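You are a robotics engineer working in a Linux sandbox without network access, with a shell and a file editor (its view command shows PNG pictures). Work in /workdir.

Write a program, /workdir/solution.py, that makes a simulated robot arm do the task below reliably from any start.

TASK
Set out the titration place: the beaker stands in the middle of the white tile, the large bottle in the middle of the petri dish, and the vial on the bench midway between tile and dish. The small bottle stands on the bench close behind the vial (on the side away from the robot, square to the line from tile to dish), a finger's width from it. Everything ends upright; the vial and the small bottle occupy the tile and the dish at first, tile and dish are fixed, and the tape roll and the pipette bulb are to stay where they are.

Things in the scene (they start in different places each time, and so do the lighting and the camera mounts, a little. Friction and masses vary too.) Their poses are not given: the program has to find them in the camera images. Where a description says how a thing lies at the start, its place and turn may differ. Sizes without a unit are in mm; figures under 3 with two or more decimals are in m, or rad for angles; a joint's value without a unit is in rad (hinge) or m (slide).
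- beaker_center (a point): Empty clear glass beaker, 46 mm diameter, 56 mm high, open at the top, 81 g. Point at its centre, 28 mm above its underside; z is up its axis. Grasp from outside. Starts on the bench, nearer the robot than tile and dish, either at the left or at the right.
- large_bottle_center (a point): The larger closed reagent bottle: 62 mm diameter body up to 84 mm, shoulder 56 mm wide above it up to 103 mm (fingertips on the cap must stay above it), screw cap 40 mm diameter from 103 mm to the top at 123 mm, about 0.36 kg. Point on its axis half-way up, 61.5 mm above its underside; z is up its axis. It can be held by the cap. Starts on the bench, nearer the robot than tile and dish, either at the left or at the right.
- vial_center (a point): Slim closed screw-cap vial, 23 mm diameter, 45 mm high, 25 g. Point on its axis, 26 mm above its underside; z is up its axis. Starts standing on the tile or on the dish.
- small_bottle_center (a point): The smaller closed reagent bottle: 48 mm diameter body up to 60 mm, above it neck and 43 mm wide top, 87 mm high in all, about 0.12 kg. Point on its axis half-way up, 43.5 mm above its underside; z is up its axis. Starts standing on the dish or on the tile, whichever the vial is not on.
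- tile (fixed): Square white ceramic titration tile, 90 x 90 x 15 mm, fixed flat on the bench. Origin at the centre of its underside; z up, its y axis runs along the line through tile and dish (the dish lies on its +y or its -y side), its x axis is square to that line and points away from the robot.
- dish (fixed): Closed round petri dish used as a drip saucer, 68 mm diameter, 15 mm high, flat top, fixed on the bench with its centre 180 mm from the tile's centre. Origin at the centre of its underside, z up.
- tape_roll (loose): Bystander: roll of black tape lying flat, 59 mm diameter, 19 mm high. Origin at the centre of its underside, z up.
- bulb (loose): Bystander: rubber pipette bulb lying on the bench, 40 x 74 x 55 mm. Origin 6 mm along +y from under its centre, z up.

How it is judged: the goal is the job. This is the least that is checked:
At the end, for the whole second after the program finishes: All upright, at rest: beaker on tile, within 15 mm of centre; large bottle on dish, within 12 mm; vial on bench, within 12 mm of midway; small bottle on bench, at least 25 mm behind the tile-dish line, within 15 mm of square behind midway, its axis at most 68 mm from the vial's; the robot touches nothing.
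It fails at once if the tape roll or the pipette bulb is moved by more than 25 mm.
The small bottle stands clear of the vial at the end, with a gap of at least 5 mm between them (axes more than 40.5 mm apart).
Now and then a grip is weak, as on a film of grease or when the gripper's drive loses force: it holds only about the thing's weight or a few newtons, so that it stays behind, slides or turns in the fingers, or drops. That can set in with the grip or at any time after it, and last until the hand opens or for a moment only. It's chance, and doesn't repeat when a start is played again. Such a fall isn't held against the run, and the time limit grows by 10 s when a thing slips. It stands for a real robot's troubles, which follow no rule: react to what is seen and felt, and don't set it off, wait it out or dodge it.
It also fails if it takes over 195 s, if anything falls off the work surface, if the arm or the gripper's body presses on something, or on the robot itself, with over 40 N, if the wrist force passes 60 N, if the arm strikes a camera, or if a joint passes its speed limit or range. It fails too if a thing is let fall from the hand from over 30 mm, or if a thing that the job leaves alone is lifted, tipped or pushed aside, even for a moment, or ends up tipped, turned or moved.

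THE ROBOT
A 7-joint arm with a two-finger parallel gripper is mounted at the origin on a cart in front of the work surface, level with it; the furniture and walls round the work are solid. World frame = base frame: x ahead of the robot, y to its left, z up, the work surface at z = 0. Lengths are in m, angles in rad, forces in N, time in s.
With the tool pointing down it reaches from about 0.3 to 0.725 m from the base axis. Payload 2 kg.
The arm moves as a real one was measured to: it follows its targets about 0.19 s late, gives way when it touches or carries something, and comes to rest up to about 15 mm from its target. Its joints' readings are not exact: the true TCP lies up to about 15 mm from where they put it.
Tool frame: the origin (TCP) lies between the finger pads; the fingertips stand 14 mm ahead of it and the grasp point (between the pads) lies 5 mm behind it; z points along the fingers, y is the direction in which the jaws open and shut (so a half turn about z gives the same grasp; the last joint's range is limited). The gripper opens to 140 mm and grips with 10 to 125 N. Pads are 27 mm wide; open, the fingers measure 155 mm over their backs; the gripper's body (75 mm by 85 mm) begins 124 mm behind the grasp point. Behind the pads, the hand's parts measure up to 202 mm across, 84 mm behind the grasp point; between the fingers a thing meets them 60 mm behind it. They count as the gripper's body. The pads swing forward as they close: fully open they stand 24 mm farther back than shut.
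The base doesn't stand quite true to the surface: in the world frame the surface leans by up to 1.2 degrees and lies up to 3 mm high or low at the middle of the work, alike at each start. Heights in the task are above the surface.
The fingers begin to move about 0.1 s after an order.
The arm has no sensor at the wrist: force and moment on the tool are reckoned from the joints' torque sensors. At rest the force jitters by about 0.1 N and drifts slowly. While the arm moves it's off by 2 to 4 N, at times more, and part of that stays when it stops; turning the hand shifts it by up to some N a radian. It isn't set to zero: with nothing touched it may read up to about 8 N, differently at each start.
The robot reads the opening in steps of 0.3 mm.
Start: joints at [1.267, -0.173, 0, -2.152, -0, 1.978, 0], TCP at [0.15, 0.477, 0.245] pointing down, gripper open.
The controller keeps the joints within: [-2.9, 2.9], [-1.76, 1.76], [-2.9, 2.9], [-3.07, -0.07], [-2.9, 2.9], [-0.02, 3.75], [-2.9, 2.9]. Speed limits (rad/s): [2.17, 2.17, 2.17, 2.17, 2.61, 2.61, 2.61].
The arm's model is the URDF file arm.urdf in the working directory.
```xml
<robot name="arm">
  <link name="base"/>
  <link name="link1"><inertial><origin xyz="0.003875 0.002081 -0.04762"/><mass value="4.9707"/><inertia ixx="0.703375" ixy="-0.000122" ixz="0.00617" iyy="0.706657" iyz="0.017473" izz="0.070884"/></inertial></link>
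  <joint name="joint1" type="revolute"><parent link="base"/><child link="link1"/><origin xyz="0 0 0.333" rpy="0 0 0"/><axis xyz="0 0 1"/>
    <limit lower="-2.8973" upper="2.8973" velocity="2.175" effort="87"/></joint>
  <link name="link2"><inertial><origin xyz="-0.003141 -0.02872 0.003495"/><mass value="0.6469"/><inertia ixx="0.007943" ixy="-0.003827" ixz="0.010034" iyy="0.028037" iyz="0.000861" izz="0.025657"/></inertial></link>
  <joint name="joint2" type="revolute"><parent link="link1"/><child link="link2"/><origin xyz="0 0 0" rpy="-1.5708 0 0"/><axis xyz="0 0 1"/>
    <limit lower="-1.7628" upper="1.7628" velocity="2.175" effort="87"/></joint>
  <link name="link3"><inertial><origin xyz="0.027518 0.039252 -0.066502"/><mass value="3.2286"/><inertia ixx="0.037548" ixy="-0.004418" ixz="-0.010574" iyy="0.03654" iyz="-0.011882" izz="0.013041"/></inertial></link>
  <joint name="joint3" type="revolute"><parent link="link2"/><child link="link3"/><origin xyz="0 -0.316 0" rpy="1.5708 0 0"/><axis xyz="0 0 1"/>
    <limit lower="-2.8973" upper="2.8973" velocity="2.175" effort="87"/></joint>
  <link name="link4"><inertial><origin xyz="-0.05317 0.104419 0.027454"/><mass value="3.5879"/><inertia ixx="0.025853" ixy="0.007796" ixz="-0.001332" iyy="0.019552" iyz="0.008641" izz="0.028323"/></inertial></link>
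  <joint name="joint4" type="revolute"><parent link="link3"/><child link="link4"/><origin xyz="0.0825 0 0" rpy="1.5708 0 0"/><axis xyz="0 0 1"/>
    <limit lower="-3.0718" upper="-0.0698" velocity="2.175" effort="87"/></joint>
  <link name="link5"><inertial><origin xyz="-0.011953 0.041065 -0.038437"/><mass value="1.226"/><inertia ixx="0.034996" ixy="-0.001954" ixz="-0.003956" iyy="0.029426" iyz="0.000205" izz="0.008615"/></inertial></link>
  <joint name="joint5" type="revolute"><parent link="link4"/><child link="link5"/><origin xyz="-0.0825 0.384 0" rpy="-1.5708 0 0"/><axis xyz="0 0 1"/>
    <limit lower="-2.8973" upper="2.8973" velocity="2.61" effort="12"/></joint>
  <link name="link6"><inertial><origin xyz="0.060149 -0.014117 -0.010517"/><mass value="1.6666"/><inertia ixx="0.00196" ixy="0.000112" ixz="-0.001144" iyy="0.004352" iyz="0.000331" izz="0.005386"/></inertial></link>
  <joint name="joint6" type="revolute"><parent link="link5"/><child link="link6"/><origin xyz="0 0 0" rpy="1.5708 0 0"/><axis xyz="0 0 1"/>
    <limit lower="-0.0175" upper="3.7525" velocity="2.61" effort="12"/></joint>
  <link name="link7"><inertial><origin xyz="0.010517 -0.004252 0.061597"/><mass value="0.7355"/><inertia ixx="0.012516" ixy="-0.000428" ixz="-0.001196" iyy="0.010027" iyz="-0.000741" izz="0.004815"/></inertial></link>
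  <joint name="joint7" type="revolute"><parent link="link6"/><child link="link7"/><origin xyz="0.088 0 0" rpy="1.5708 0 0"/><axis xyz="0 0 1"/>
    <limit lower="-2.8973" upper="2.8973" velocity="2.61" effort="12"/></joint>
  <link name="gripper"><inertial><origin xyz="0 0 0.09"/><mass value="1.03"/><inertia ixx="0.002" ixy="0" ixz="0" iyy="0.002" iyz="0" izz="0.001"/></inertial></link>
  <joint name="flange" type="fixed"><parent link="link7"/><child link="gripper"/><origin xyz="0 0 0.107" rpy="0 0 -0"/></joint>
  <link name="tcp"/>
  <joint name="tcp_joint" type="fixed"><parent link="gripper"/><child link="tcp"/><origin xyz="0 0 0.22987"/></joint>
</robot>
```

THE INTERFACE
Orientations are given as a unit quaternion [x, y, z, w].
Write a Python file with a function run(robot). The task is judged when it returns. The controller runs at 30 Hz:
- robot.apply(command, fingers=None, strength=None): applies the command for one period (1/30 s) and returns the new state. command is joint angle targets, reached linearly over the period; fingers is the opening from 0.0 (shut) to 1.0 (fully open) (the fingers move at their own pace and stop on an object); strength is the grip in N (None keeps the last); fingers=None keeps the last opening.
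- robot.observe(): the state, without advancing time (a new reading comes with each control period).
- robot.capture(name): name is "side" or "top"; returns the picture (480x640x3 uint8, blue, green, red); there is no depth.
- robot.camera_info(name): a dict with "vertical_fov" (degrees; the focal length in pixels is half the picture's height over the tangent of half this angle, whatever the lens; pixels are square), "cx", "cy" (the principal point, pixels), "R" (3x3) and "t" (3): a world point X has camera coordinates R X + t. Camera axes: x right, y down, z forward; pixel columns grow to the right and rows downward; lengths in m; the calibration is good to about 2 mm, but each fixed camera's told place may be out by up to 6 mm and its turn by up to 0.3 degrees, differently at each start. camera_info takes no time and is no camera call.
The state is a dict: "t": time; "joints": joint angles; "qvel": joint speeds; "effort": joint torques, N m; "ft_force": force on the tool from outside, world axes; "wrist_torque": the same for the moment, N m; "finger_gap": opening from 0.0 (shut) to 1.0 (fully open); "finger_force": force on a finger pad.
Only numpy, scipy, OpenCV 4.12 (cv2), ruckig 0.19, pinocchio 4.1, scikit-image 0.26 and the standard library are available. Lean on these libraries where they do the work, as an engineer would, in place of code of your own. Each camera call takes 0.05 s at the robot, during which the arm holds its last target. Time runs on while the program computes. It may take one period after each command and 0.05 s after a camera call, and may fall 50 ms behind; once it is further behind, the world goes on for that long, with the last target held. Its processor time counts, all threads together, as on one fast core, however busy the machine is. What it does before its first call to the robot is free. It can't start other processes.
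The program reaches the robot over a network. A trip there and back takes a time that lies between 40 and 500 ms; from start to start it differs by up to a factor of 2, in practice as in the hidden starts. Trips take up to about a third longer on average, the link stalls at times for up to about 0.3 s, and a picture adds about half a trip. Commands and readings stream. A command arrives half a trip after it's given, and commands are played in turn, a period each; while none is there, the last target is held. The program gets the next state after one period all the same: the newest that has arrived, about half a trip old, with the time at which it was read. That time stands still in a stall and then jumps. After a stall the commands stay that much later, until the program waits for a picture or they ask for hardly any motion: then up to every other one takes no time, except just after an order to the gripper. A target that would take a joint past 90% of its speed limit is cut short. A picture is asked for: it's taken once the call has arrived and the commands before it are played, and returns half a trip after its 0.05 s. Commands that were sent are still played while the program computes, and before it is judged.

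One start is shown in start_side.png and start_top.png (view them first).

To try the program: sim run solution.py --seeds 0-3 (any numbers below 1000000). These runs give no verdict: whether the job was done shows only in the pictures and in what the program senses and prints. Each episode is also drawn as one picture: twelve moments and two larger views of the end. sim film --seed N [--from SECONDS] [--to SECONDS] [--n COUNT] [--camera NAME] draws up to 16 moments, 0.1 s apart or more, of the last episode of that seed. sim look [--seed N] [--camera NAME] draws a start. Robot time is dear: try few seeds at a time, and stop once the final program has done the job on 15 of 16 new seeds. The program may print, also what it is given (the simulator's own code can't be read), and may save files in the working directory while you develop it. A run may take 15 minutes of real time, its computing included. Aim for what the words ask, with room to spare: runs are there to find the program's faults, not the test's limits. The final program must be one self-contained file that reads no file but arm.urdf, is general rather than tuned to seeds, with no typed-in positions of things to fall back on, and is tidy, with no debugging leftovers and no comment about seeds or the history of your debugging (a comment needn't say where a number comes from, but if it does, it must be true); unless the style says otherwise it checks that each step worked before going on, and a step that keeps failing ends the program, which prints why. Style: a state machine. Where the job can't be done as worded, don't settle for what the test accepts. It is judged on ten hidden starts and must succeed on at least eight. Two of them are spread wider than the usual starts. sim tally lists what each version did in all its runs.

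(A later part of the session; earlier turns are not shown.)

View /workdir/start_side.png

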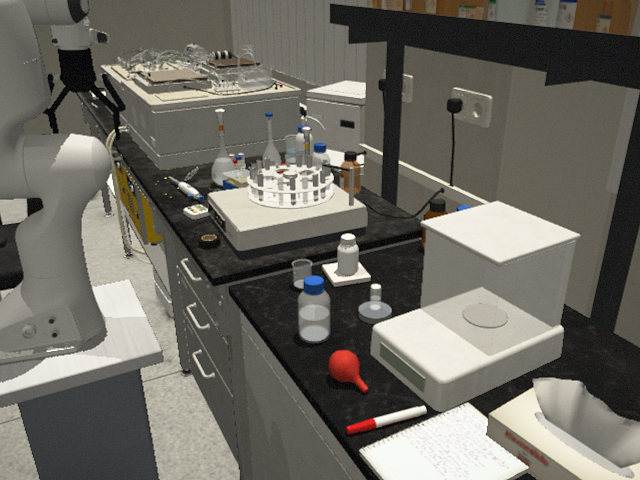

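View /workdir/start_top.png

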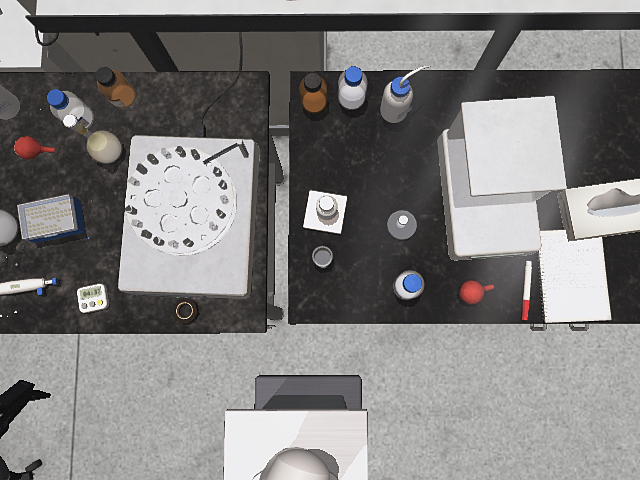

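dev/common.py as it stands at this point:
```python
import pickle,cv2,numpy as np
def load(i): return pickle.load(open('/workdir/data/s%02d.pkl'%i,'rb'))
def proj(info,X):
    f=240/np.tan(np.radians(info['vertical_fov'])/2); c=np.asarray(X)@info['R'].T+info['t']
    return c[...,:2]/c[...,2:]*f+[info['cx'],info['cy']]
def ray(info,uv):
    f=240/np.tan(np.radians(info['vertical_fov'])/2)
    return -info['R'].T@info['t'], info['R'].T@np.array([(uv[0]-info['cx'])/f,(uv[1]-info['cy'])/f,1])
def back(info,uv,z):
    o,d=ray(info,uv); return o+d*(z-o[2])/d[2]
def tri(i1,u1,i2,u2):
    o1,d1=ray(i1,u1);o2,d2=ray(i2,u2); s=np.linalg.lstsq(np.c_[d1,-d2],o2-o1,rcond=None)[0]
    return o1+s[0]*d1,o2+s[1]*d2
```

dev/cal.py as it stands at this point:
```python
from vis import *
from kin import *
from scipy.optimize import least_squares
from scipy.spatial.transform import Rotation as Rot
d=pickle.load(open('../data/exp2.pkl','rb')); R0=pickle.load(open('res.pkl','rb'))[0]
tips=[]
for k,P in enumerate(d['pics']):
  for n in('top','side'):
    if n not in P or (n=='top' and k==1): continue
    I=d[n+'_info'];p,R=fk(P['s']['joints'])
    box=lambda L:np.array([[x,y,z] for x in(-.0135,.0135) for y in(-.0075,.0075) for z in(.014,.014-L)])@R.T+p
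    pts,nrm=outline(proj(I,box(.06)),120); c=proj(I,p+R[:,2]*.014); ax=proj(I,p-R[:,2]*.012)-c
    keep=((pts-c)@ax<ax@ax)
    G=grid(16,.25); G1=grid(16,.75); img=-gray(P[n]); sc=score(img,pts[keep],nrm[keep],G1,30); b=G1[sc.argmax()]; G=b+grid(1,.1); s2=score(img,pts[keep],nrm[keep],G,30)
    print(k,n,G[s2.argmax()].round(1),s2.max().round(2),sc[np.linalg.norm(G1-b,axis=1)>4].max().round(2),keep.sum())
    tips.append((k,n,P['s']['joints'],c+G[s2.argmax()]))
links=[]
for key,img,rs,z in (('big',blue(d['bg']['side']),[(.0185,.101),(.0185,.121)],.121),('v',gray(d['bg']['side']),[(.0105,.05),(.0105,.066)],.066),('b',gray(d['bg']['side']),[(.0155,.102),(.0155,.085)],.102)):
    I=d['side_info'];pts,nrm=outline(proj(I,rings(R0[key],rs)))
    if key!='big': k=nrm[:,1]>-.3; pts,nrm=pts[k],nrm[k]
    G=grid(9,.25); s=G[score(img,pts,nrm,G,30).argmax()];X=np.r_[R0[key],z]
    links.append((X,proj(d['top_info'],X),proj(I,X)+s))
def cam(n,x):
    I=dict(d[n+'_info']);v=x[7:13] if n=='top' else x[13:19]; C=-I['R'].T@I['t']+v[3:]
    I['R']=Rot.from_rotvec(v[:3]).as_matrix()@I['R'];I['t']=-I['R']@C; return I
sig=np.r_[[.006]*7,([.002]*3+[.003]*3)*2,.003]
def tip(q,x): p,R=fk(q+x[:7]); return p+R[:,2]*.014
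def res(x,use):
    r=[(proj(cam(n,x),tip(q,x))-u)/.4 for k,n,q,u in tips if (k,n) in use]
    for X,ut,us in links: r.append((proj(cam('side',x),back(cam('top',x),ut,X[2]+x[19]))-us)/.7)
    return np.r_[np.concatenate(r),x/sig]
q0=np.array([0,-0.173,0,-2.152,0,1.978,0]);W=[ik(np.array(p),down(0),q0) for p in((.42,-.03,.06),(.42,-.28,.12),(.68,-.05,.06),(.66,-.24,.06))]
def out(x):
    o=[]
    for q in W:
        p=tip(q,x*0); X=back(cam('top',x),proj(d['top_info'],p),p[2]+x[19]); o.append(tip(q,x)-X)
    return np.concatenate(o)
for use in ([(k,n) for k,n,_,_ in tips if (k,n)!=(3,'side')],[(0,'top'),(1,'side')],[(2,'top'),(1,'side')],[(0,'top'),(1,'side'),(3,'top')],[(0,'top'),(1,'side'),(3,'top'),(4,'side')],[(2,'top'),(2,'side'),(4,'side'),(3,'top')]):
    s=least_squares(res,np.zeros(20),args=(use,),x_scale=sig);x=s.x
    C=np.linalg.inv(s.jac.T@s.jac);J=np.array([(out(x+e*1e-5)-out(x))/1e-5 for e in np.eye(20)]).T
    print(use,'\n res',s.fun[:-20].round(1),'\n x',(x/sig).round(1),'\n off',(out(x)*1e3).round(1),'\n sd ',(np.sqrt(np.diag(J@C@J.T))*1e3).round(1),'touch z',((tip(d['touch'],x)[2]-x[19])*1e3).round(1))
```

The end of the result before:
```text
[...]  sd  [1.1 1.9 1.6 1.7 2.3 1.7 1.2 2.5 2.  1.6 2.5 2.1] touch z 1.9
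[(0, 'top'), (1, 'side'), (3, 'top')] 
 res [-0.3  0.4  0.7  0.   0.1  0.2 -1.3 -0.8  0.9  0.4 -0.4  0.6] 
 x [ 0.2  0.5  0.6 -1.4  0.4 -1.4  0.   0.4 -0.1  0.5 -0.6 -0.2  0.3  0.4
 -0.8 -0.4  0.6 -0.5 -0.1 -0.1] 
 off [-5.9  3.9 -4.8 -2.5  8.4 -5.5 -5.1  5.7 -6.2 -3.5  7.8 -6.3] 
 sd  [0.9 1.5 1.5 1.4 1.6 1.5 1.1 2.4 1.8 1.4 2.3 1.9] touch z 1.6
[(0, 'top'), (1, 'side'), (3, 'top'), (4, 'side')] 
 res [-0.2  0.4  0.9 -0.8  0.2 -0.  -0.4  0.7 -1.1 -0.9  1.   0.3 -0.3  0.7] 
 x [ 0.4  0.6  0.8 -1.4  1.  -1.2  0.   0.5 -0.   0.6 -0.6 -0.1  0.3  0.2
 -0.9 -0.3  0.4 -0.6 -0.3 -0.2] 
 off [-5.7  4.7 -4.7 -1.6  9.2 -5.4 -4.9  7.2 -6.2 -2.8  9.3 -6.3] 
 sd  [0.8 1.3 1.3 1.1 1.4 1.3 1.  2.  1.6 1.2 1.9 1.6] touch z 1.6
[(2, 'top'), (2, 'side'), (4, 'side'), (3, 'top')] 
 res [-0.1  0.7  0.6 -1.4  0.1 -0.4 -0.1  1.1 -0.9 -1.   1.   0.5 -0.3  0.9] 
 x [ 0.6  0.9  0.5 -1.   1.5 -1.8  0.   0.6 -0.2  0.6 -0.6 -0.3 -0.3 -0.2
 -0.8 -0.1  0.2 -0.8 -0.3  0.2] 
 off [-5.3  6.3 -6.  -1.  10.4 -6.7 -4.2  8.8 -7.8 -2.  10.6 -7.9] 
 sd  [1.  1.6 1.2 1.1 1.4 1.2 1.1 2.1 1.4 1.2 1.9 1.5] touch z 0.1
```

```bash
cd /workdir; cat > solution.py <<'E'
"""Set out the titration place.

A state machine (class Job) finds the things in the top camera, calibrates the arm against the
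cameras by showing them its fingertips, and then moves one thing at a time. After every move it
looks again and goes on from what it sees. Lengths are in m, angles in rad, forces in N.
"""
import os
from dataclasses import dataclass, field

import cv2
import numpy as np
import pinocchio as pin
import ruckig
from scipy.optimize import least_squares

PERIOD = 1 / 30
TIME_LIMIT = 195.0

# The work cell: the part of the bench that is searched, and the balance (x0, x1, y0, y1, height).
BENCH = (0.34, 0.80, -0.38, 0.025)
FURNITURE = ((0.48, 0.81, -0.56, -0.335, 0.08), (0.575, 0.81, -0.56, -0.335, 0.25))

FIXTURE_HEIGHT = 0.015
TILE_HALF = 0.045
DISH_RADIUS = 0.034
TILE_TO_DISH = 0.180
FINGER_WIDTH = 0.018

STROKE = 0.140
TIP_AHEAD = 0.014           # from the TCP to the fingertips
JAW_PLAY = 0.030            # how much wider than a thing the jaws open
TRAVEL_HEIGHT = 0.175       # of the fingertips, clear of every thing
LOOK_OUT = np.array([0.33, 0.13, 0.19])     # here the arm hides nothing from the top camera
YAWS = np.radians(np.arange(-60, 120, 10))

# Fingertip place, yaw, outward tilt and cameras: poses with a light background behind the tips.
SHOW_POSES = (((0.46, 0.22, 0.21), 0.45, 0.8, ("top", "side")),
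              ((0.53, -0.09, 0.185), -0.45, 0.0, ("side",)),
              ((0.51, -0.37, 0.19), -0.6, 0.8, ("top",)),
              ((0.42, -0.27, 0.24), -0.45, 0.0, ("side",)))


class StepFailed(Exception):
    """A step did not work; it may be tried again after a fresh look."""


class GiveUp(Exception):
    """The job cannot be finished."""


def norm(v):
    return np.linalg.norm(v, axis=-1)


def heading(angle):
    return np.stack([np.cos(angle), np.sin(angle)], -1)


def lattice(x0, x1, y0, y1, step):
    xs, ys = np.arange(x0, x1 + step / 2, step), np.arange(y0, y1 + step / 2, step)
    return np.stack(np.meshgrid(xs, ys), -1).reshape(-1, 2)


def around(centre, radius, step):
    offsets = lattice(-radius, radius, -radius, radius, step)
    return centre + offsets[norm(offsets) <= radius]


def at_height(xy, z):
    return np.insert(np.asarray(xy, float), 2, z, axis=-1)


# ---------------------------------------------------------------------------------------- vision

class Camera:
    def __init__(self, info):
        self.info = info
        self.focal = 240 / np.tan(np.radians(info["vertical_fov"]) / 2)
        self.principal = np.array([info["cx"], info["cy"]])
        self.R = np.asarray(info["R"])
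        self.centre = -self.R.T @ np.asarray(info["t"])

    def project(self, points):
        p = (points - self.centre) @ self.R.T
        return self.focal * p[..., :2] / p[..., 2:] + self.principal

    def unproject(self, pixel, z):
        ray = self.R.T @ np.append((pixel - self.principal) / self.focal, 1)
        return self.centre + ray * (z - self.centre[2]) / ray[2]

    def corrected(self, turn, shift):
        camera = Camera(self.info)
        camera.R = pin.exp3(turn) @ self.R
        camera.centre = self.centre + shift
        return camera


def channels(picture):
    """Grey-level images, in each of which some kind of thing is lighter than its surroundings."""
    blue, green, red = cv2.split(picture.astype(np.float32))
    grey = (blue + green + red) / 3
    return {"light": grey, "dark": -grey, "blue": blue - red, "red": red - green}


def rings(xy, base, profile):
    """Points on the (radius, height) circles of an upright round thing."""
    circle = heading(np.linspace(0, 2 * np.pi, 32, endpoint=False))
    return np.vstack([at_height(xy + r * circle, base + z) for r, z in profile])


def outline(pixels, count=40):
    """Evenly spaced points on the convex hull of some pixels, and the inward normals there."""
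    hull = cv2.convexHull(pixels.astype(np.float32))[:, 0]
    edges = np.roll(hull, -1, axis=0) - hull
    starts = np.append(0, np.cumsum(norm(edges)))
    along = (np.arange(count) + 0.5) / count * starts[-1]
    k = np.searchsorted(starts, along) - 1
    tangents = edges[k] / norm(edges[k])[:, None]
    return hull[k] + tangents * (along - starts[k])[:, None], tangents[:, ::-1] * [-1, 1]


def edge_scores(image, edge, shifts, contrast):
    """For each shift of an outline, how clearly (-1 to 1) the image is lighter just inside it."""
    points, normals = edge
    inner, outer = (
        cv2.remap(image, (shifts[:, None] + points + side * normals).astype(np.float32), None,
                  cv2.INTER_LINEAR, borderMode=cv2.BORDER_REPLICATE) for side in (0.8, -0.8))
    step = inner - outer
    return (step / (np.abs(step) + contrast)).mean(axis=1)


def best_shift(image, edge, reach, contrast):
    """The score and the shift in pixels at which an outline fits best."""
    shift = np.zeros(2)
    for radius, step in ((reach, 0.75), (0.8, 0.1)):
        shifts = around(shift, radius, step)
        scores = edge_scores(image, edge, shifts, contrast)
        shift = shifts[scores.argmax()]
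    return scores.max(), shift


def find_shape(camera, image, shape, z, places, contrast):
    """The score and the place at which shape(xy), a cloud of points near height z, fits best."""
    middle = places.mean(axis=0)
    shifts = camera.project(at_height(places, z)) - camera.project(at_height(middle, z))
    scores = edge_scores(image, outline(camera.project(shape(middle))), shifts, contrast)
    xy = places[scores.argmax()]
    score, shift = best_shift(image, outline(camera.project(shape(xy))), 2.25, contrast)
    return score, camera.unproject(camera.project(at_height(xy, z)) + shift, z)[:2]


def find_fingertips(camera, picture, tip, rotation):
    """The pixel of the shut fingers' tip, or None if it does not show clearly."""
    box = np.array([(x, y, z) for x in (-0.0135, 0.0135) for y in (-0.0075, 0.0075)
                    for z in (0, -0.06)])
    points, normals = outline(camera.project(tip + box @ rotation.T), 120)
    pixel = camera.project(tip)
    back = camera.project(tip - 0.026 * rotation[:, 2]) - pixel
    slim = (points - pixel) @ back < back @ back
    score, shift = best_shift(channels(picture)["dark"], (points[slim], normals[slim]), 18, 30)
    return pixel + shift if score > 0.6 else None


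# ----------------------------------------------------------------------------------------- scene

@dataclass(eq=False)
class Thing:
    name: str
    radius: float
    height: float
    grip_width: float
    grip_depth: float       # how far the fingertips reach below the top
    strength: float
    channel: str
    profile: tuple          # (radius, height) circles of the part that is sought in the pictures
    tolerance: float
    xy: np.ndarray = None
    goal: np.ndarray = None
    aim: np.ndarray = field(default_factory=lambda: np.zeros(2))
    tries: int = 0


class Scene:
    """Where everything is, as seen by the top camera."""

    def __init__(self):
        self.vial = Thing("vial", 0.0115, 0.045, 0.023, 0.020, 25, "light",
                          ((0.0093, 0.051),), 0.006)
        self.small = Thing("small bottle", 0.024, 0.087, 0.043, 0.020, 40, "light",
                           ((0.015, 0.087),), 0.006)
        self.large = Thing("large bottle", 0.031, 0.123, 0.040, 0.016, 60, "blue",
                           ((0.0185, 0.101), (0.0185, 0.121)), 0.006)
        self.beaker = Thing("beaker", 0.023, 0.056, 0.046, 0.020, 30, "light",
                            ((0.0205, 0.0), (0.0225, 0.056)), 0.007)
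        self.things = (self.vial, self.small, self.large, self.beaker)
        self.tile = self.dish = self.tile_yaw = None
        self.bulb = np.empty((0, 2))

    def on_tile(self, xy):
        axes = heading(self.tile_yaw + np.array([0, np.pi / 2]))
        return np.abs((xy - self.tile) @ axes.T).max(axis=-1) < TILE_HALF

    def support(self, xy):
        """The height of what a thing at xy stands on."""
        return FIXTURE_HEIGHT * (self.on_tile(xy) | (norm(xy - self.dish) < DISH_RADIUS))

    def survey(self, camera, picture):
        """Find everything in the starting layout and work out the goals."""
        images = channels(picture)
        self.find_fixtures(camera, images["light"])
        self.find_bulb(camera, images["red"])
        for thing in self.things:
            thing.xy = None
        bench = lattice(*BENCH, 0.0025)
        for thing in (self.large, self.beaker):
            self.locate(camera, images, thing, bench[self.support(bench) == 0])
        tops = np.vstack([around(self.tile, 0.04, 0.0015), around(self.dish, 0.03, 0.0015)])
        for thing in (self.small, self.vial):
            self.locate(camera, images, thing, tops)
        for thing in self.things:
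            if thing.xy is None:
                raise StepFailed(f"the {thing.name} was not found")
        self.beaker.goal, self.large.goal = self.tile, self.dish
        self.vial.goal = (self.tile + self.dish) / 2
        self.aim_behind(self.vial.goal)

    def aim_behind(self, vial_xy):
        along = (self.dish - self.tile) / norm(self.dish - self.tile)
        behind = np.array([along[1], -along[0]]) * np.sign(along[1])
        spacing = self.vial.radius + FINGER_WIDTH + self.small.radius
        self.small.goal = vial_xy + spacing * behind

    def find_fixtures(self, camera, image):
        def fit_tile(yaw, places):
            corners = TILE_HALF * np.sqrt(2) * heading(yaw + np.pi * np.arange(0.25, 2, 0.5))
            return *find_shape(camera, image, lambda xy: at_height(xy + corners, FIXTURE_HEIGHT),
                               FIXTURE_HEIGHT, places, 60), yaw

        def fit_dish(side):
            guess = self.tile + side * TILE_TO_DISH * heading(self.tile_yaw + np.pi / 2)
            profile = ((DISH_RADIUS, 0), (DISH_RADIUS, FIXTURE_HEIGHT))
            return find_shape(camera, image, lambda xy: rings(xy, 0, profile), FIXTURE_HEIGHT,
                              around(guess, 0.012, 0.0015), 30)

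        def best(fits):
            return max(fits, key=lambda fit: fit[0])

        bench = lattice(*BENCH, 0.004)
        _, xy, yaw = best(fit_tile(a, bench) for a in np.radians(np.arange(-42, 43, 6)))
        score, self.tile, self.tile_yaw = best(
            fit_tile(yaw + a, xy[None]) for a in np.radians(np.arange(-5, 6)))
        if score < 0.55:
            raise StepFailed("the tile was not found")
        score, self.dish = best(fit_dish(side) for side in (1, -1))
        if score < 0.4:
            raise StepFailed("the dish was not found")

    def find_bulb(self, camera, image):
        rows, columns = np.nonzero(image[::3, ::3] > 70)
        points = np.array([camera.unproject(3.0 * pixel, 0.025)[:2]
                           for pixel in np.c_[columns, rows]]).reshape(-1, 2)
        self.bulb = points[norm(points - self.tile) < 0.6]

    def locate(self, camera, images, thing, places):
        """Look for a thing standing at one of the places; its xy is None if it is not there."""
        for other in self.things:
            if other is not thing and other.xy is not None:
                places = places[norm(places - other.xy) > 0.8 * (other.radius + thing.radius)]
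        on_tile, raised = self.on_tile(places), self.support(places) > 0
        best_score, thing.xy = 0.6, None
        for chosen, base, white in ((~raised, 0, False), (on_tile, FIXTURE_HEIGHT, True),
                                    (raised & ~on_tile, FIXTURE_HEIGHT, False)):
            if not chosen.any():
                continue
            channel = "dark" if white and thing is self.beaker else thing.channel
            score, xy = find_shape(
                camera, images[channel], lambda p: rings(p, base, thing.profile),
                base + thing.profile[-1][1], places[chosen], 5 if white else 15)
            if score > best_score:
                best_score, thing.xy = score, xy
        print("   DBG", thing.name, round(best_score, 2))

    def landmarks(self, top, side, picture):
        """Caps that both cameras see: (height, pixel from the top, pixel from the side)."""
        images, found = channels(picture), []
        for thing in (self.large, self.small, self.vial):
            radius, height = thing.profile[-1]
            base = self.support(thing.xy)
            cap = rings(thing.xy, base, ((radius, height - 0.018), (radius, height)))
            points, normals = outline(side.project(cap))
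            upper = normals[:, 1] > (-2 if thing is self.large else -0.3)
            score, shift = best_shift(images[thing.channel], (points[upper], normals[upper]), 11, 30)
            if score > 0.62:
                point = at_height(thing.xy, base + height)
                found.append((point[2], top.project(point), side.project(point) + shift))
        return found

    def clearance(self, thing, xy, yaw, tip_z, opening, carrying):
        """The least sideways distance from the hand (and the carried thing) to anything else."""
        posts = [(*other.xy, other.radius, self.support(other.xy) + other.height + 0.005)
                 for other in self.things if other is not thing]
        posts += [(x, y, 0.005, 0.055) for x, y in self.bulb]
        for x0, x1, _, y1, height in FURNITURE:
            posts += [(x, y1 - 0.01, 0.01, height) for x in np.arange(x0 + 0.01, x1, 0.015)]
        posts = np.array(posts)
        posts = posts[norm(posts[:, :2] - xy.reshape(-1, 2).mean(axis=0)) < 0.4]
        offsets, radii, tops = posts[:, :2] - xy[..., None, :], posts[:, 2], posts[:, 3]
        across = np.abs((offsets * heading(yaw)[..., None, :]).sum(axis=-1))
        along = np.abs((offsets * heading(yaw + np.pi / 2)[..., None, :]).sum(axis=-1))
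        # The hand's half sizes along and across the jaws, up to the height that each post reaches.
        reach = tops - tip_z
        half_along = opening / 2 + np.interp(reach, (0.015, 0.025, 0.05, 0.09),
                                             (0.009, 0.016, 0.032, 0.050))
        half_across = np.interp(reach, (0.04, 0.05, 0.12, 0.13), (0.014, 0.02, 0.02, 0.04))
        gaps = np.hypot(np.maximum(along - half_along, 0), np.maximum(across - half_across, 0))
        gaps = np.where(reach > -0.010, gaps - radii, np.inf)
        if carrying:
            underside = tip_z - (thing.height - thing.grip_depth)
            body = np.where(tops > underside - 0.015, norm(offsets) - radii - thing.radius, np.inf)
            gaps = np.minimum(gaps, body)
        return gaps.min(axis=-1)

    def best_yaw(self, thing, xy, preferred):
        """A yaw near the preferred one at which the open hand has room round a thing at xy."""
        tip_z = self.support(xy) + thing.height - thing.grip_depth
        room = self.clearance(thing, xy, YAWS, tip_z, thing.grip_width + JAW_PLAY, False)
        k = np.argmax(np.minimum(room, 0.035) - 0.004 * np.abs(YAWS - preferred))
        if room[k] < 0.004:
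            raise GiveUp(f"the hand has no room round the {thing.name}")
        return YAWS[k]

    def carry_route(self, thing, start, end, yaws):
        """The fingertip height and the bend of a low, short curve that keeps clear of the rest."""
        u = np.linspace(0, 1, 21)
        bends = (start + end) / 2 + around(np.zeros(2), 0.2, 0.025)
        curves = bezier(start, bends[:, None], end, u[:, None])
        lengths = norm(np.diff(curves, axis=1)).sum(axis=1)
        inside = np.minimum(curves[..., 0] - BENCH[0], BENCH[3] - curves[..., 1])
        hang = thing.height - thing.grip_depth
        options = []
        # Low enough that a dropped thing lands upright; high enough that one that has slid down
        # in the fingers still clears tile and dish.
        for underside in (FIXTURE_HEIGHT + thing.grip_depth + 0.003, 0.095, 0.165):
            room = self.clearance(thing, curves, np.interp(u, (0, 1), yaws), underside + hang,
                                  thing.grip_width, True)
            cost = lengths + 3 * underside
            for margin, wanted in ((room, 0.028), (inside, 0.05)):
                needed = min(wanted, margin[0, 0], margin[0, -1])
                cost = cost + 40 * np.maximum(needed - margin.min(axis=1), 0)
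                cost = cost + 5 * np.maximum(wanted - margin, 0).mean(axis=1)
            options.append((cost.min(), underside + hang, bends[cost.argmin()]))
        return min(options, key=lambda option: option[0])[1:]


# ------------------------------------------------------------------------------------------- arm

def bezier(start, bend, end, u):
    return (1 - u) ** 2 * start + 2 * u * (1 - u) * bend + u ** 2 * end


def tool_rotation(point, yaw, tilt):
    """Pointing down with the x axis at yaw, then tilted so that the fingers point outward."""
    down = pin.rpy.rpyToMatrix(np.pi, 0, yaw)
    return pin.exp3(tilt * at_height(heading(np.arctan2(point[1], point[0]) - np.pi / 2), 0)) @ down


def time_law(duration, ramp):
    """A jerk-limited run from 0 to 1, one value a period, that cruises at 1 / duration."""
    request, trajectory = ruckig.InputParameter(1), ruckig.Trajectory(1)
    request.target_position = [1.0]
    request.max_velocity = [1 / duration]
    request.max_acceleration = [1 / duration / ramp]
    request.max_jerk = [4 / duration / ramp ** 2]
    ruckig.Ruckig(1).calculate(request, trajectory)
    times = np.arange(PERIOD, trajectory.duration + PERIOD, PERIOD)
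    return [trajectory.at_time(min(t, trajectory.duration))[0][0] for t in times]


class Arm:
    """Moves the fingertips in straight lines and simple curves."""

    MOVING_JOINTS = [0, 1, 3, 4, 5, 6]

    def __init__(self, robot):
        here = os.path.dirname(os.path.abspath(globals().get("__file__", "solution.py")))
        urdf = "arm.urdf" if os.path.exists("arm.urdf") else os.path.join(here, "arm.urdf")
        self.model = pin.buildModelFromUrdf(urdf)
        self.data = self.model.createData()
        self.frame = self.model.getFrameId("tcp")
        self.robot = robot
        self.joint_offsets, self.bench_z = np.zeros(7), 0.0
        self.state = robot.observe()
        self.target = np.array(self.state["joints"])
        self.point, rotation = self.forward(self.target)
        self.yaw, self.tilt = np.arctan2(rotation[1, 0], rotation[0, 0]), 0.0
        self.trim = np.zeros(3)     # added to the target to make up for friction and load
        self.opening, self.strength = STROKE, 20
        self.trip = 0.5
        self.held = None            # (name, width) of the thing in the hand

    def forward(self, joints):
        """The fingertips' place and rotation for some joint readings."""
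        pin.framesForwardKinematics(self.model, self.data, joints + self.joint_offsets)
        tcp = self.data.oMf[self.frame]
        tip = tcp.translation + TIP_AHEAD * tcp.rotation[:, 2] - [0, 0, self.bench_z]
        return tip, tcp.rotation.copy()

    def inverse(self, point, rotation):
        joints = self.target.copy()
        for _ in range(20):
            tip, turned = self.forward(joints)
            error = np.append(point - tip, pin.log3(rotation @ turned.T))
            if norm(error) < 1e-4:
                break
            J = pin.computeFrameJacobian(self.model, self.data, joints, self.frame,
                                         pin.LOCAL_WORLD_ALIGNED)[:, self.MOVING_JOINTS]
            joints[self.MOVING_JOINTS] += J.T @ np.linalg.solve(J @ J.T + 1e-4 * np.eye(6), error)
        margin = np.minimum(joints - self.model.lowerPositionLimit,
                            self.model.upperPositionLimit - joints)
        if norm(error) > 2e-3 or margin.min() < 0.03:
            raise GiveUp(f"{np.round(point, 3)} is out of the arm's reach")
        return joints

    @property
    def tip(self):
        return self.forward(self.state["joints"])[0]

    @property
    def gap(self):
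        return STROKE * self.state["finger_gap"]

    def step(self):
        self.target = self.inverse(self.point + self.trim,
                                   tool_rotation(self.point, self.yaw, self.tilt))
        self.state = self.robot.apply(self.target, self.opening / STROKE, self.strength)
        if self.held and self.gap < self.held[1] - 0.008:
            name, self.held = self.held[0], None
            raise StepFailed(f"the {name} slipped out of the fingers")

    def wait(self, seconds):
        for _ in range(round(seconds / PERIOD)):
            self.step()

    def rest(self):
        """Wait until the commands have been played and the arm is seen to stand still."""
        self.wait(self.trip + 0.2)
        still = 0
        for _ in range(90):
            before = self.state["t"]
            self.step()
            if self.state["t"] > before:
                still = still + 1 if np.abs(self.state["qvel"]).max() < 0.015 else 0
            if still >= 3:
                return

    def move(self, point, yaw=None, tilt=0.0, speed=0.4, bend=None, until=None):
        """Move to a point; returns True if until() ended the move early."""
        start, point = self.point, np.array(point, float)
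        angles = np.array([self.yaw, self.tilt])
        turn = np.array([self.yaw if yaw is None else yaw, tilt]) - angles
        bend = (start + point) / 2 if bend is None else bend
        length = 2 * max(norm(bend - start), norm(point - bend))
        duration = max(length / speed, abs(turn[0]) / 1.2, abs(turn[1]) / 0.8, 0.1)
        for u in time_law(duration, 0.15 + 0.6 * speed):
            self.point = bezier(start, bend, point, u)
            self.yaw, self.tilt = angles + u * turn
            if self.held is None and speed > 0.3:
                self.trim = 0.9 * self.trim
            self.step()
            if until and until():
                return True
        return False

    def move_z(self, z, speed, until=None):
        return self.move(at_height(self.point[:2], z), speed=speed, until=until)

    def align(self, tolerance, tolerance_z):
        """Trim the target until the arm, which sticks short of it, stands where it should."""
        limits = np.array([tolerance, tolerance, tolerance_z])
        for attempt in range(6):
            self.rest()
            error = self.point - self.tip
            print("   DBG align", (error * 1e3).round(1), (self.trim * 1e3).round(1))
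            off = np.abs(error) > limits
            if not off.any() or attempt == 5:
                break
            nudge = np.clip(error + 0.001 * np.sign(error) * off, -0.012, 0.012)
            for _ in range(3):
                self.trim = self.trim + nudge / 3
                self.step()
        if (np.abs(error) > limits + 0.003).any():
            raise StepFailed(f"the hand stays {1000 * norm(error):.0f} mm off its target")

    def set_jaws(self, opening, speed=0.08):
        steps = max(1, round(abs(opening - self.opening) / speed / PERIOD))
        for self.opening in np.linspace(self.opening, opening, steps + 1)[1:]:
            self.step()

    def await_jaws(self, done):
        """Wait for a finger reading that satisfies done(); returns whether one came."""
        for _ in range(round((self.trip + 1.5) / PERIOD)):
            self.step()
            if done():
                return True
        return False

    def capture(self, name):
        picture = self.robot.capture(name)
        self.state = self.robot.observe()
        return picture


def calibrate(arm, cameras, sightings, landmarks):
    """Fit joint offsets, camera errors and the bench's height to what the cameras saw.

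    Updates the arm and returns corrected cameras, both with the bench at z = 0.
    """
    spread = np.array([0.006] * 4 + [0.011] * 3 + 2 * ([0.002] * 3 + [0.003] * 3) + [0.003])

    def adopt(x):
        x = x * spread
        arm.joint_offsets, arm.bench_z = x[:7], x[19]
        return {name: cameras[name].corrected(x[k:k + 3], x[k + 3:k + 6] - [0, 0, x[19]])
                for name, k in (("top", 7), ("side", 13))}

    def misses(x):
        fitted = adopt(x)
        tips = [fitted[name].project(arm.forward(joints)[0]) - pixel
                for name, joints, pixel in sightings]
        caps = [fitted["side"].project(fitted["top"].unproject(from_top, z)) - from_side
                for z, from_top, from_side in landmarks]
        return np.array(tips + caps).reshape(-1, 2)

    sightings, landmarks = list(sightings), list(landmarks)
    while landmarks and {name for name, _, _ in sightings} == set(cameras):
        noise = np.array([0.4] * len(sightings) + [0.7] * len(landmarks))[:, None]
        x = least_squares(lambda x: np.append(misses(x) / noise, x), np.zeros(20), method="lm").x
        miss = norm(misses(x))
        print("   DBG cal", miss.round(1), x.round(1))
        if miss.max() < 1.8:
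            return adopt(x)
        worst = miss.argmax()
        if worst < len(sightings):
            del sightings[worst]
        else:
            del landmarks[worst - len(sightings)]
    adopt(np.zeros(20))
    raise StepFailed("the cameras' sightings are too few or do not agree")


# --------------------------------------------------------------------------------- state machine

class Job:
    """Each state is a method that does one step, checks it, and returns the next state."""

    MAX_TRIES = 5

    def __init__(self, robot):
        self.arm = Arm(robot)
        self.scene = Scene()
        self.cameras = {name: Camera(robot.camera_info(name)) for name in ("top", "side")}
        self.pictures = {}
        self.calibrated = False
        self.setbacks = 0           # failed steps since the last thing was put down
        self.thing = None
        self.in_hand = 0.0          # the held thing's offset along the pads
        self.route = None

    def run(self):
        state = self.survey
        while state:
            print(f"   DBG {self.arm.state['t']:.1f} {state.__name__}")
            try:
                state = state()
            except StepFailed as failure:
                self.say(f"{state.__name__}: {failure}")
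                self.setbacks += 1
                if self.setbacks >= self.MAX_TRIES:
                    raise GiveUp(f"steps keep failing, last: {failure}") from None
                state = self.recover

    def say(self, text):
        print(f"[{self.arm.state['t']:5.1f} s] {text}")

    def survey(self):
        self.pictures["top"] = self.arm.capture("top")
        before = self.arm.state["t"]
        self.pictures["side"] = self.arm.capture("side")
        self.arm.trip = np.clip((self.arm.state["t"] - before) / 1.5, 0.1, 0.6)
        print("   DBG trip", self.arm.trip)
        self.scene.survey(self.cameras["top"], self.pictures["top"])
        return self.show_hand

    def show_hand(self):
        arm, cameras = self.arm, self.cameras
        landmarks = self.scene.landmarks(cameras["top"], cameras["side"], self.pictures["side"])
        arm.opening, sightings = 0.0, []
        for point, yaw, tilt, names in SHOW_POSES:
            arm.move(point, yaw, tilt)
            arm.rest()
            for name in names:
                picture = arm.capture(name)
                joints = np.array(arm.state["joints"])
                pixel = find_fingertips(cameras[name], picture, *arm.forward(joints))
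                if pixel is not None:
                    sightings.append((name, joints, pixel))
        fitted = calibrate(arm, cameras, sightings, landmarks)
        arm.point = arm.forward(arm.target)[0]
        self.scene.survey(fitted["top"], self.pictures["top"])
        self.cameras, self.calibrated = fitted, True
        self.say(f"calibrated on {len(sightings)} sightings of the fingertips")
        return self.choose

    def choose(self):
        for thing in self.scene.things:
            if norm(thing.xy - thing.goal) > thing.tolerance:
                if thing.tries >= self.MAX_TRIES:
                    raise GiveUp(f"the {thing.name} is not in place after {thing.tries} tries")
                thing.tries += 1
                self.thing = thing
                return self.approach
        self.say("done: everything stands in its place")
        return None

    def approach(self):
        arm, scene, thing = self.arm, self.scene, self.thing
        yaw = scene.best_yaw(thing, thing.xy, scene.best_yaw(thing, thing.goal, arm.yaw))
        top = scene.support(thing.xy) + thing.height
        arm.opening = thing.grip_width + JAW_PLAY
        arm.move(at_height(thing.xy, TRAVEL_HEIGHT), yaw)
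        arm.wait(0.3)
        arm.move_z(top + 0.022, 0.15)
        arm.align(0.004, 0.008)
        free = arm.state["ft_force"][2]
        if arm.move_z(top - thing.grip_depth, 0.05, lambda: arm.state["ft_force"][2] > free + 10):
            raise StepFailed(f"the fingers met something beside the {thing.name}")
        arm.align(0.0025, 0.002)
        return self.grasp

    def grasp(self):
        arm, thing = self.arm, self.thing
        arm.strength = thing.strength
        arm.set_jaws(thing.grip_width - 0.006)
        arm.opening = 0.0
        arm.await_jaws(lambda: arm.state["finger_force"] > 0.6 * thing.strength)
        arm.wait(0.2)
        print("   DBG grip", thing.name, arm.gap, arm.state["finger_force"], arm.state["ft_force"])
        if not thing.grip_width - 0.014 < arm.gap < 2 * thing.radius + 0.006:
            raise StepFailed(f"the jaws shut to {1000 * arm.gap:.0f} mm, not on the {thing.name}")
        arm.held = (thing.name, arm.gap)
        self.in_hand = (thing.xy - arm.tip[:2]) @ heading(arm.yaw)
        return self.carry

    def carry(self):
        arm, scene, thing = self.arm, self.scene, self.thing
        yaw = scene.best_yaw(thing, thing.goal, arm.yaw)
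        end = thing.goal + thing.aim - self.in_hand * heading(yaw)
        z, bend = scene.carry_route(thing, arm.point[:2], end, (arm.yaw, yaw))
        print("   DBG route", arm.point.round(3), bend.round(3), end.round(3), round(z, 3), round(arm.yaw, 2), round(yaw, 2))
        arm.move_z(z + 0.004, 0.06)
        arm.rest()
        arm.move(at_height(end, z + 0.004), yaw, speed=0.14, bend=at_height(bend, z + 0.004))
        arm.align(0.003, 0.02)
        return self.set_down

    def set_down(self):
        arm, thing = self.arm, self.thing
        landing = self.scene.support(thing.goal) + thing.height - thing.grip_depth
        free = arm.state["ft_force"][2]

        def pressing(force):
            return arm.state["ft_force"][2] > free + force

        if not arm.move_z(landing + 0.007, 0.04, lambda: pressing(7)):
            arm.rest()
            if not pressing(5):
                arm.align(0.002, 0.02)
        for _ in range(4):
            if pressing(5):
                print("   DBG down", (arm.tip - arm.point).round(4), round(arm.tip[2] - landing, 4), arm.state["ft_force"][2] - free)
                return self.release
            lowest = arm.point[2] - (arm.tip[2] - landing) - 0.009
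            arm.move_z(min(lowest, arm.point[2] - 0.004), 0.025, lambda: pressing(7))
            arm.rest()
        raise GiveUp(f"the {thing.name} finds nothing to stand on")

    def release(self):
        arm, thing = self.arm, self.thing
        arm.held, arm.opening = None, arm.gap
        arm.set_jaws(thing.grip_width + JAW_PLAY)
        if not arm.await_jaws(lambda: arm.gap > thing.grip_width + JAW_PLAY / 2):
            raise StepFailed("the jaws do not open")
        thing.xy, self.setbacks = thing.goal, 0
        return self.withdraw

    def recover(self):
        """Get the hand empty, without letting anything fall, ready for a fresh look."""
        arm = self.arm
        if arm.held:
            return self.set_down
        if self.calibrated and arm.gap > 0.01:
            arm.set_jaws(max(arm.opening, arm.gap + JAW_PLAY / 2))
            arm.rest()
        return self.withdraw

    def withdraw(self):
        arm = self.arm
        if arm.point[2] < TRAVEL_HEIGHT:
            arm.move_z(TRAVEL_HEIGHT, 0.2)
        arm.move(LOOK_OUT)
        arm.wait(0.2)
        return self.inspect if self.calibrated else self.survey

    def inspect(self):
        scene, camera = self.scene, self.cameras["top"]
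        images = channels(self.arm.capture("top"))
        for thing in sorted(scene.things, key=lambda t: t is self.thing):
            if thing.xy is not None:
                scene.locate(camera, images, thing, around(thing.xy, 0.015, 0.0015))
        for thing in scene.things:
            if thing.xy is None:
                scene.locate(camera, images, thing, lattice(*BENCH, 0.0025))
            if thing.xy is None:
                raise StepFailed(f"the {thing.name} is not seen standing anywhere")
        self.say("from their places: " + ", ".join(
            f"{thing.name} {1000 * norm(thing.xy - thing.goal):.1f} mm" for thing in scene.things))
        print("   DBG err", ((self.thing.xy - self.thing.goal) * 1e3).round(1))
        return self.choose


def run(robot):
    job = Job(robot)
    try:
        job.run()
    except GiveUp as reason:
        job.say(f"giving up: {reason}")
E
cat > dev/wrap.py <<'E'
import pickle, numpy as np
G={'__name__':'sol','__file__':'/workdir/solution.py'}
import types,sys
m=types.ModuleType('sol'); m.__dict__.update(G); sys.modules['sol']=m
exec(compile(open('/workdir/solution.py').read(),'solution.py','exec'),m.__dict__)
class P:
    def __init__(s,r): s.r=r; s.log=[]; s.pics=[]
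    def apply(s,q,f=None,st=None):
        x=s.r.apply(q,f,st); s.log.append((np.array(q),f,dict(x))); return x
    def observe(s): return s.r.observe()
    def camera_info(s,n): return s.r.camera_info(n)
    def capture(s,n):
        p=s.r.capture(n); s.pics.append((n,p,dict(s.r.observe()))); return p
def run(robot):
    p=P(robot)
    try: m.run(p)
    finally:
        k='%.6f'%robot.camera_info('top')['t'][0]
        pickle.dump(dict(log=p.log,pics=p.pics,top_info=robot.camera_info('top'),side_info=robot.camera_info('side')),open('/workdir/data/run_%s.pkl'%k,'wb'))
        print('KEY',k)
E
cat > dev/go.sh <<'E'
#!/bin/bash
cd /workdir; sim run ${2:-dev/wrap.py} --seeds $1 > dev/last.log 2>&1; cat dev/last.log >> dev/all.log
python3 - <<'P'
import re,os
t=open('dev/last.log').read()
for blk in re.split(r'(?m)^(?=seed \d+:)',t):
    a=re.match(r'seed (\d+)',blk);b=re.search(r'KEY (\S+)',blk)
    if a and b: os.replace('data/run_%s.pkl'%b[1],'data/r%s.pkl'%a[1])
P
cat dev/last.log
E
chmod +x dev/go.sh
cat > dev/off.py <<'E'
import sys,time,io,contextlib; sys.path.insert(0,'/workdir')
from common import *
import solution as S
for i in range(24):
    d=load(i); sc=S.Scene(); top,side=S.Camera(d['top_info']),S.Camera(d['side_info']); t=time.process_time()
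    b=io.StringIO()
    with contextlib.redirect_stdout(b): sc.survey(top,d['top'])
    t1=time.process_time(); L=sc.landmarks(top,side,d['side']); s=''
    for th in sc.things:
        y=sc.best_yaw(th,th.xy,sc.best_yaw(th,th.goal,0)); y2=sc.best_yaw(th,th.goal,y); z,bend=sc.carry_route(th,th.xy,th.goal,(y,y2))
        u=np.linspace(0,1,41); c=sc.clearance(th,S.bezier(th.xy,bend,th.goal,u[:,None]),y+u*(y2-y),z,th.grip_width,True).min()
        g=sc.clearance(th,th.xy,np.array(y),sc.support(th.xy)+th.height-th.grip_depth,th.grip_width+.03,False)
        s+=' | %4d %4d u%3d b%3d c%3d g%3d'%(np.degrees(y),np.degrees(y2),1e3*(z-th.height+th.grip_depth),1e3*S.norm(bend-(th.xy+th.goal)/2),min(c*1e3,99),min(g*1e3,99)); th.xy=th.goal
    print(i,'%.2f %.2f'%(t1-t,time.process_time()-t1),[x.split()[-1] for x in b.getvalue().splitlines()],len(L),s)
E
cd dev; python3 off.py
```

```text
0 0.65 0.46 ['0.86', '0.88', '0.89', '0.86'] 3  |   59   59 u 38 b  0 c 42 g 37 |    0    0 u 38 b 55 c 18 g 99 |   70   70 u 34 b  0 c 42 g 92 |  -50  -50 u 38 b  0 c 50 g 99
1 0.55 0.45 ['0.89', '0.88', '0.8', '0.84'] 3  |  -59  -59 u 38 b  0 c 42 g 38 |    0    0 u 38 b 49 c 18 g 99 |    0    0 u 34 b  0 c 41 g 99 |   59   59 u 38 b  0 c 29 g 44
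2 0.57 0.47 ['0.89', '0.88', '0.85', '0.83'] 2  |  100  100 u 38 b  0 c 40 g 40 |  -20  -20 u 38 b 49 c 17 g 37 |  -20  -20 u 34 b111 c 27 g 99 |  -50  -50 u 38 b 90 c 27 g 81
3 0.56 0.49 ['0.85', '0.87', '0.88', '0.86'] 2  |  -59  -59 u 38 b  0 c 42 g 99 |   90   90 u 38 b 55 c 17 g 40 |   90   90 u 34 b 75 c 29 g 60 |  -29  -29 u 38 b  0 c 55 g 99
4 0.57 0.37 ['0.9', '0.87', '0.85', '0.86'] 3  |   50   50 u 38 b  0 c 41 g 36 |    0    0 u 38 b 55 c 17 g 99 |    0    0 u 34 b 55 c 40 g 99 |   40   40 u 38 b  0 c 36 g 40
5 0.56 0.40 ['0.83', '0.88', '0.93', '0.88'] 3  |   59   59 u 38 b  0 c 44 g 99 |    0    0 u 38 b 49 c 18 g 32 |    0    0 u 34 b 99 c 26 g 86 |   59   59 u 38 b  0 c 34 g 75
6 0.57 0.46 ['0.88', '0.85', '0.92', '0.88'] 3  |  -59  -59 u 38 b  0 c 32 g 32 |    0    0 u 38 b 49 c 17 g 99 |  -59  -59 u 34 b  0 c 47 g 99 |  -40  -40 u 38 b  0 c 55 g 99
7 0.57 0.50 ['0.85', '0.88', '0.94', '0.88'] 3  |   70   70 u 38 b  0 c 42 g 37 |    0    0 u 38 b 55 c 17 g 99 |  -59  -59 u 34 b  0 c 47 g 95 |  -50  -50 u 38 b  0 c 33 g 67
8 0.65 0.49 ['0.86', '0.87', '0.87', '0.83'] 3  |  -59  -59 u 38 b  0 c 41 g 63 |   90   90 u 38 b 49 c 18 g 42 |   90   90 u 34 b  0 c 31 g 99 |  -29  -29 u 38 b  0 c 41 g 56
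9 0.55 0.51 ['0.89', '0.87', '0.86', '0.88'] 3  |  -59  -59 u 38 b  0 c 41 g 45 |   90   90 u 38 b 49 c 18 g 27 |   90   90 u 95 b  0 c 34 g 99 |  -29  -29 u 38 b  0 c 50 g 94
10 0.60 0.46 ['0.86', '0.87', '0.94', '0.86'] 3  |   59   59 u 38 b  0 c 42 g 99 |    0    0 u 38 b 49 c 18 g 44 |    0    0 u 95 b  0 c 34 g 92 |   40   40 u 38 b  0 c 44 g 70
11 0.59 0.47 ['0.85', '0.87', '0.85', '0.81'] 2  |   80   80 u 38 b  0 c 41 g 39 |    0    0 u 38 b 55 c 18 g 99 |    0    0 u 95 b  0 c 40 g 99 |   20   90 u 38 b 55 c 31 g 39
12 0.50 0.48 ['0.84', '0.88', '0.83', '0.85'] 3  |   59   59 u 38 b  0 c 40 g 78 |  -29  -29 u 38 b 49 c 17 g 41 |  -29  -29 u 34 b  0 c 43 g 99 |  -50  -50 u 38 b  0 c 42 g 71
13 0.59 0.54 ['0.82', '0.86', '0.94', '0.85'] 3  |  -40  -40 u 38 b  0 c 33 g 53 |    0    0 u 38 b 55 c 17 g 43 |    0    0 u 95 b  0 c 41 g 99 |   50   50 u 38 b 25 c 28 g 34
14 0.53 0.42 ['0.89', '0.88', '0.94', '0.87'] 3  |  -50  -50 u 38 b  0 c 42 g 36 |    0    0 u 38 b 49 c 18 g 84 |  -59  -59 u 95 b  0 c 40 g 99 |  -29  -29 u 38 b  0 c 36 g 71
15 0.53 0.48 ['0.88', '0.86', '0.83', '0.86'] 2  |   59   59 u 38 b  0 c 42 g 99 |  -29  -29 u 38 b 35 c 18 g 37 |  -29  -29 u 34 b  0 c 47 g 99 |  -50  -50 u 38 b  0 c 36 g 73
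16 0.66 0.34 ['0.88', '0.88', '0.89', '0.87'] 3  |   50   59 u 38 b  0 c 41 g 44 |  -59  -59 u 38 b 49 c 18 g 37 |    0    0 u 34 b  0 c 47 g 99 |   70   70 u 38 b 49 c 31 g 68
17 0.53 0.33 ['0.84', '0.86', '0.94', '0.88'] 3  |   59   59 u 38 b  0 c 39 g 39 |    0    0 u 38 b 49 c 17 g 99 |    0    0 u 34 b  0 c 44 g 99 |  -40  -40 u 38 b  0 c 49 g 95
18 0.58 0.54 ['0.85', '0.88', '0.94', '0.85'] 3  |   90   90 u 38 b  0 c 43 g 43 |    0    0 u 38 b 55 c 17 g 99 |  -20  -20 u 34 b 35 c 30 g 99 |  -50  -50 u 38 b  0 c 54 g 99
19 0.58 0.49 ['0.87', '0.87', '0.85', '0.86'] 3  |   59   59 u 38 b  0 c 42 g 78 |    0    0 u 38 b 35 c 17 g 54 |    0    0 u 34 b  0 c 47 g 99 |  -50  -50 u 38 b  0 c 47 g 94
20 0.59 0.44 ['0.9', '0.83', '0.81', '0.86'] 3  |  110  110 u 38 b 49 c 18 g 17 |    0    0 u 38 b 49 c 17 g 61 |  -50  -50 u 34 b 55 c 17 g 99 |  -40  -40 u 38 b 35 c 28 g 81
21 0.57 0.63 ['0.89', '0.87', '0.85', '0.88'] 3  |   59   59 u 38 b  0 c 44 g 99 |   90   90 u 38 b 49 c 18 g 27 |   90   90 u 34 b  0 c 31 g 99 |  -50  -50 u 38 b 55 c 27 g 20
22 0.82 0.51 ['0.89', '0.88', '0.93', '0.87'] 3  |  -59  -59 u 38 b  0 c 33 g 26 |    0    0 u 38 b 49 c 18 g 65 |   80   80 u 34 b 75 c 28 g 99 |  -59  -59 u 38 b  0 c 29 g 32
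23 0.70 0.54 ['0.88', '0.87', '0.81', '0.86'] 3  |   40   40 u 38 b  0 c 34 g 99 |  -50  -50 u 38 b 49 c 17 g 36 |  -50  -50 u 34 b  0 c 39 g 99 |  -50  -50 u 38 b  0 c 29 g 46
```

```bash
cd /workdir; dev/go.sh 0-1
```

```text
seed 0: ran (4.58 s, 0.45 s of it while the program computed)
  peaks (forces smoothed over 0.04 s; joint_speed as a share of its limit): {'wrist_N': 2.69, 'joint_speed': 0.57}
  printed:
       DBG 0.0 survey
       DBG trip 0.47779999999999995
       DBG large bottle 0.86
       DBG beaker 0.88
       DBG small bottle 0.89
       DBG vial 0.86
       DBG 1.2 show_hand
    [  2.8 s] giving up: [0.442 0.235 0.211] is out of the arm's reach
    KEY -0.064228
seed 1: ran (4.16 s, 0.42 s of it while the program computed)
  peaks (forces smoothed over 0.04 s; joint_speed as a share of its limit): {'wrist_N': 2.68, 'joint_speed': 0.57}
  printed:
       DBG 0.0 survey
       DBG trip 0.3222
       DBG large bottle 0.89
       DBG beaker 0.88
       DBG small bottle 0.8
       DBG vial 0.84
       DBG 0.8 show_hand
    [  2.5 s] giving up: [0.442 0.235 0.211] is out of the arm's reach
    KEY -0.070642
seed 0 drawn, picture: /workdir/pics/film_30_0.png
seed 1 drawn, picture: /workdir/pics/film_30_1.png
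2 run
```

```bash
cd /workdir/dev; cat > fake.py <<'E'
import sys; sys.path.insert(0,'/workdir')
import numpy as np, solution as S
class R:
    q=np.array([1.267,-0.173,0,-2.152,0,1.978,0]); t=0; vmax=0;qs=[]
    def observe(s): return dict(t=s.t,joints=s.q.copy(),qvel=np.zeros(7),finger_gap=1,ft_force=np.zeros(3),finger_force=0)
    def apply(s,q,f,st): s.vmax=np.maximum(s.vmax,abs(q-s.q)*30); s.q=q.copy(); s.t+=1/30; s.qs.append(s.q); return s.observe()
if __name__=='__main__':
  r=R();a=S.Arm(r)
  for p,y,t,_ in S.SHOW_POSES:
    a.move(p,y,t); print(r.t,r.q.round(2),r.vmax.round(2))
  for p in ((.36,0,.175),(.36,0,.03),(.36,0,.175),S.LOOK_OUT,(.77,-.2,.175),(.77,-.2,.06),(.77,-.2,.175),S.LOOK_OUT):
    a.move(p,0); print(r.t,r.q.round(2),r.vmax.round(2))
E
python3 - <<'E'
import pickle
for P in pickle.load(open('../data/exp2.pkl','rb'))['pics']: print(P['s']['joints'].round(2))
E
sed -i 's/((0.46, 0.22, 0.21), 0.45, 0.8,/((0.48, 0.22, 0.22), 0.45, 0.7,/; s/((0.51, -0.37, 0.19), -0.6, 0.8,/((0.51, -0.37, 0.19), -0.6, 0.7,/' ../solution.py; python3 fake.py
```

```text
[ 0.45 -0.54 -0.01 -3.03  0.    3.28 -0.01]
[-0.26 -0.03 -0.   -2.11  0.    2.08  0.18]
[-0.09  0.01 -0.   -2.63 -0.    3.44  0.  ]
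[-0.62 -0.06 -0.   -2.65 -0.01  3.39 -0.02]
[-0.62 -0.13 -0.   -2.1  -0.01  1.97 -0.17]
[-0.1  -0.05 -0.   -2.21 -0.01  2.16 -1.19]
1.5666666666666682 [ 0.43 -0.55  0.   -2.91  0.    3.06 -0.02] [0.85 0.86 0.   1.03 0.01 1.23 0.07]
2.9333333333333327 [-0.17 -0.03  0.   -2.11 -0.    2.08  0.28] [0.85 0.91 0.   1.13 0.01 1.23 0.34]
4.2999999999999945 [-0.63 -0.14  0.   -2.63  0.    3.19 -0.03] [0.85 0.91 0.   1.13 0.01 1.37 0.39]
5.666666666666656 [-0.57 -0.18  0.   -2.14 -0.    1.96 -0.12] [0.85 0.91 0.   1.13 0.01 1.54 0.39]
6.866666666666652 [-0.   -0.58  0.   -2.66 -0.    2.09 -0.  ] [0.9  0.91 0.   1.13 0.01 1.54 0.39]
7.733333333333316 [-0.   -0.27  0.   -2.84 -0.    2.57  0.  ] [0.9  0.91 0.   1.13 0.01 1.54 0.39]
8.59999999999998 [-0.   -0.58  0.   -2.66 -0.    2.09 -0.  ] [0.9  0.91 0.   1.13 0.01 1.54 0.39]
9.43333333333331 [ 0.38 -0.61  0.   -2.65 -0.    2.04  0.38] [0.92 0.91 0.   1.13 0.01 1.54 0.92]
Traceback (most recent call last):
  File "/workdir/dev/fake.py", line 12, in <module>
    a.move(p,0); print(r.t,r.q.round(2),r.vmax.round(2))
    ~~~~~~^^^^^
  File "/workdir/solution.py", line 469, in move
    self.step()
    ~~~~~~~~~^^
  File "/workdir/solution.py", line 433, in step
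    self.target = self.inverse(self.point + self.trim,
                  ~~~~~~~~~~~~^^^^^^^^^^^^^^^^^^^^^^^^
  File "/workdir/solution.py", line 421, in inverse
    raise GiveUp(f"{np.round(point, 3)} is out of the arm's reach")
solution.GiveUp: [ 0.761 -0.193  0.175] is out of the arm's reach
```

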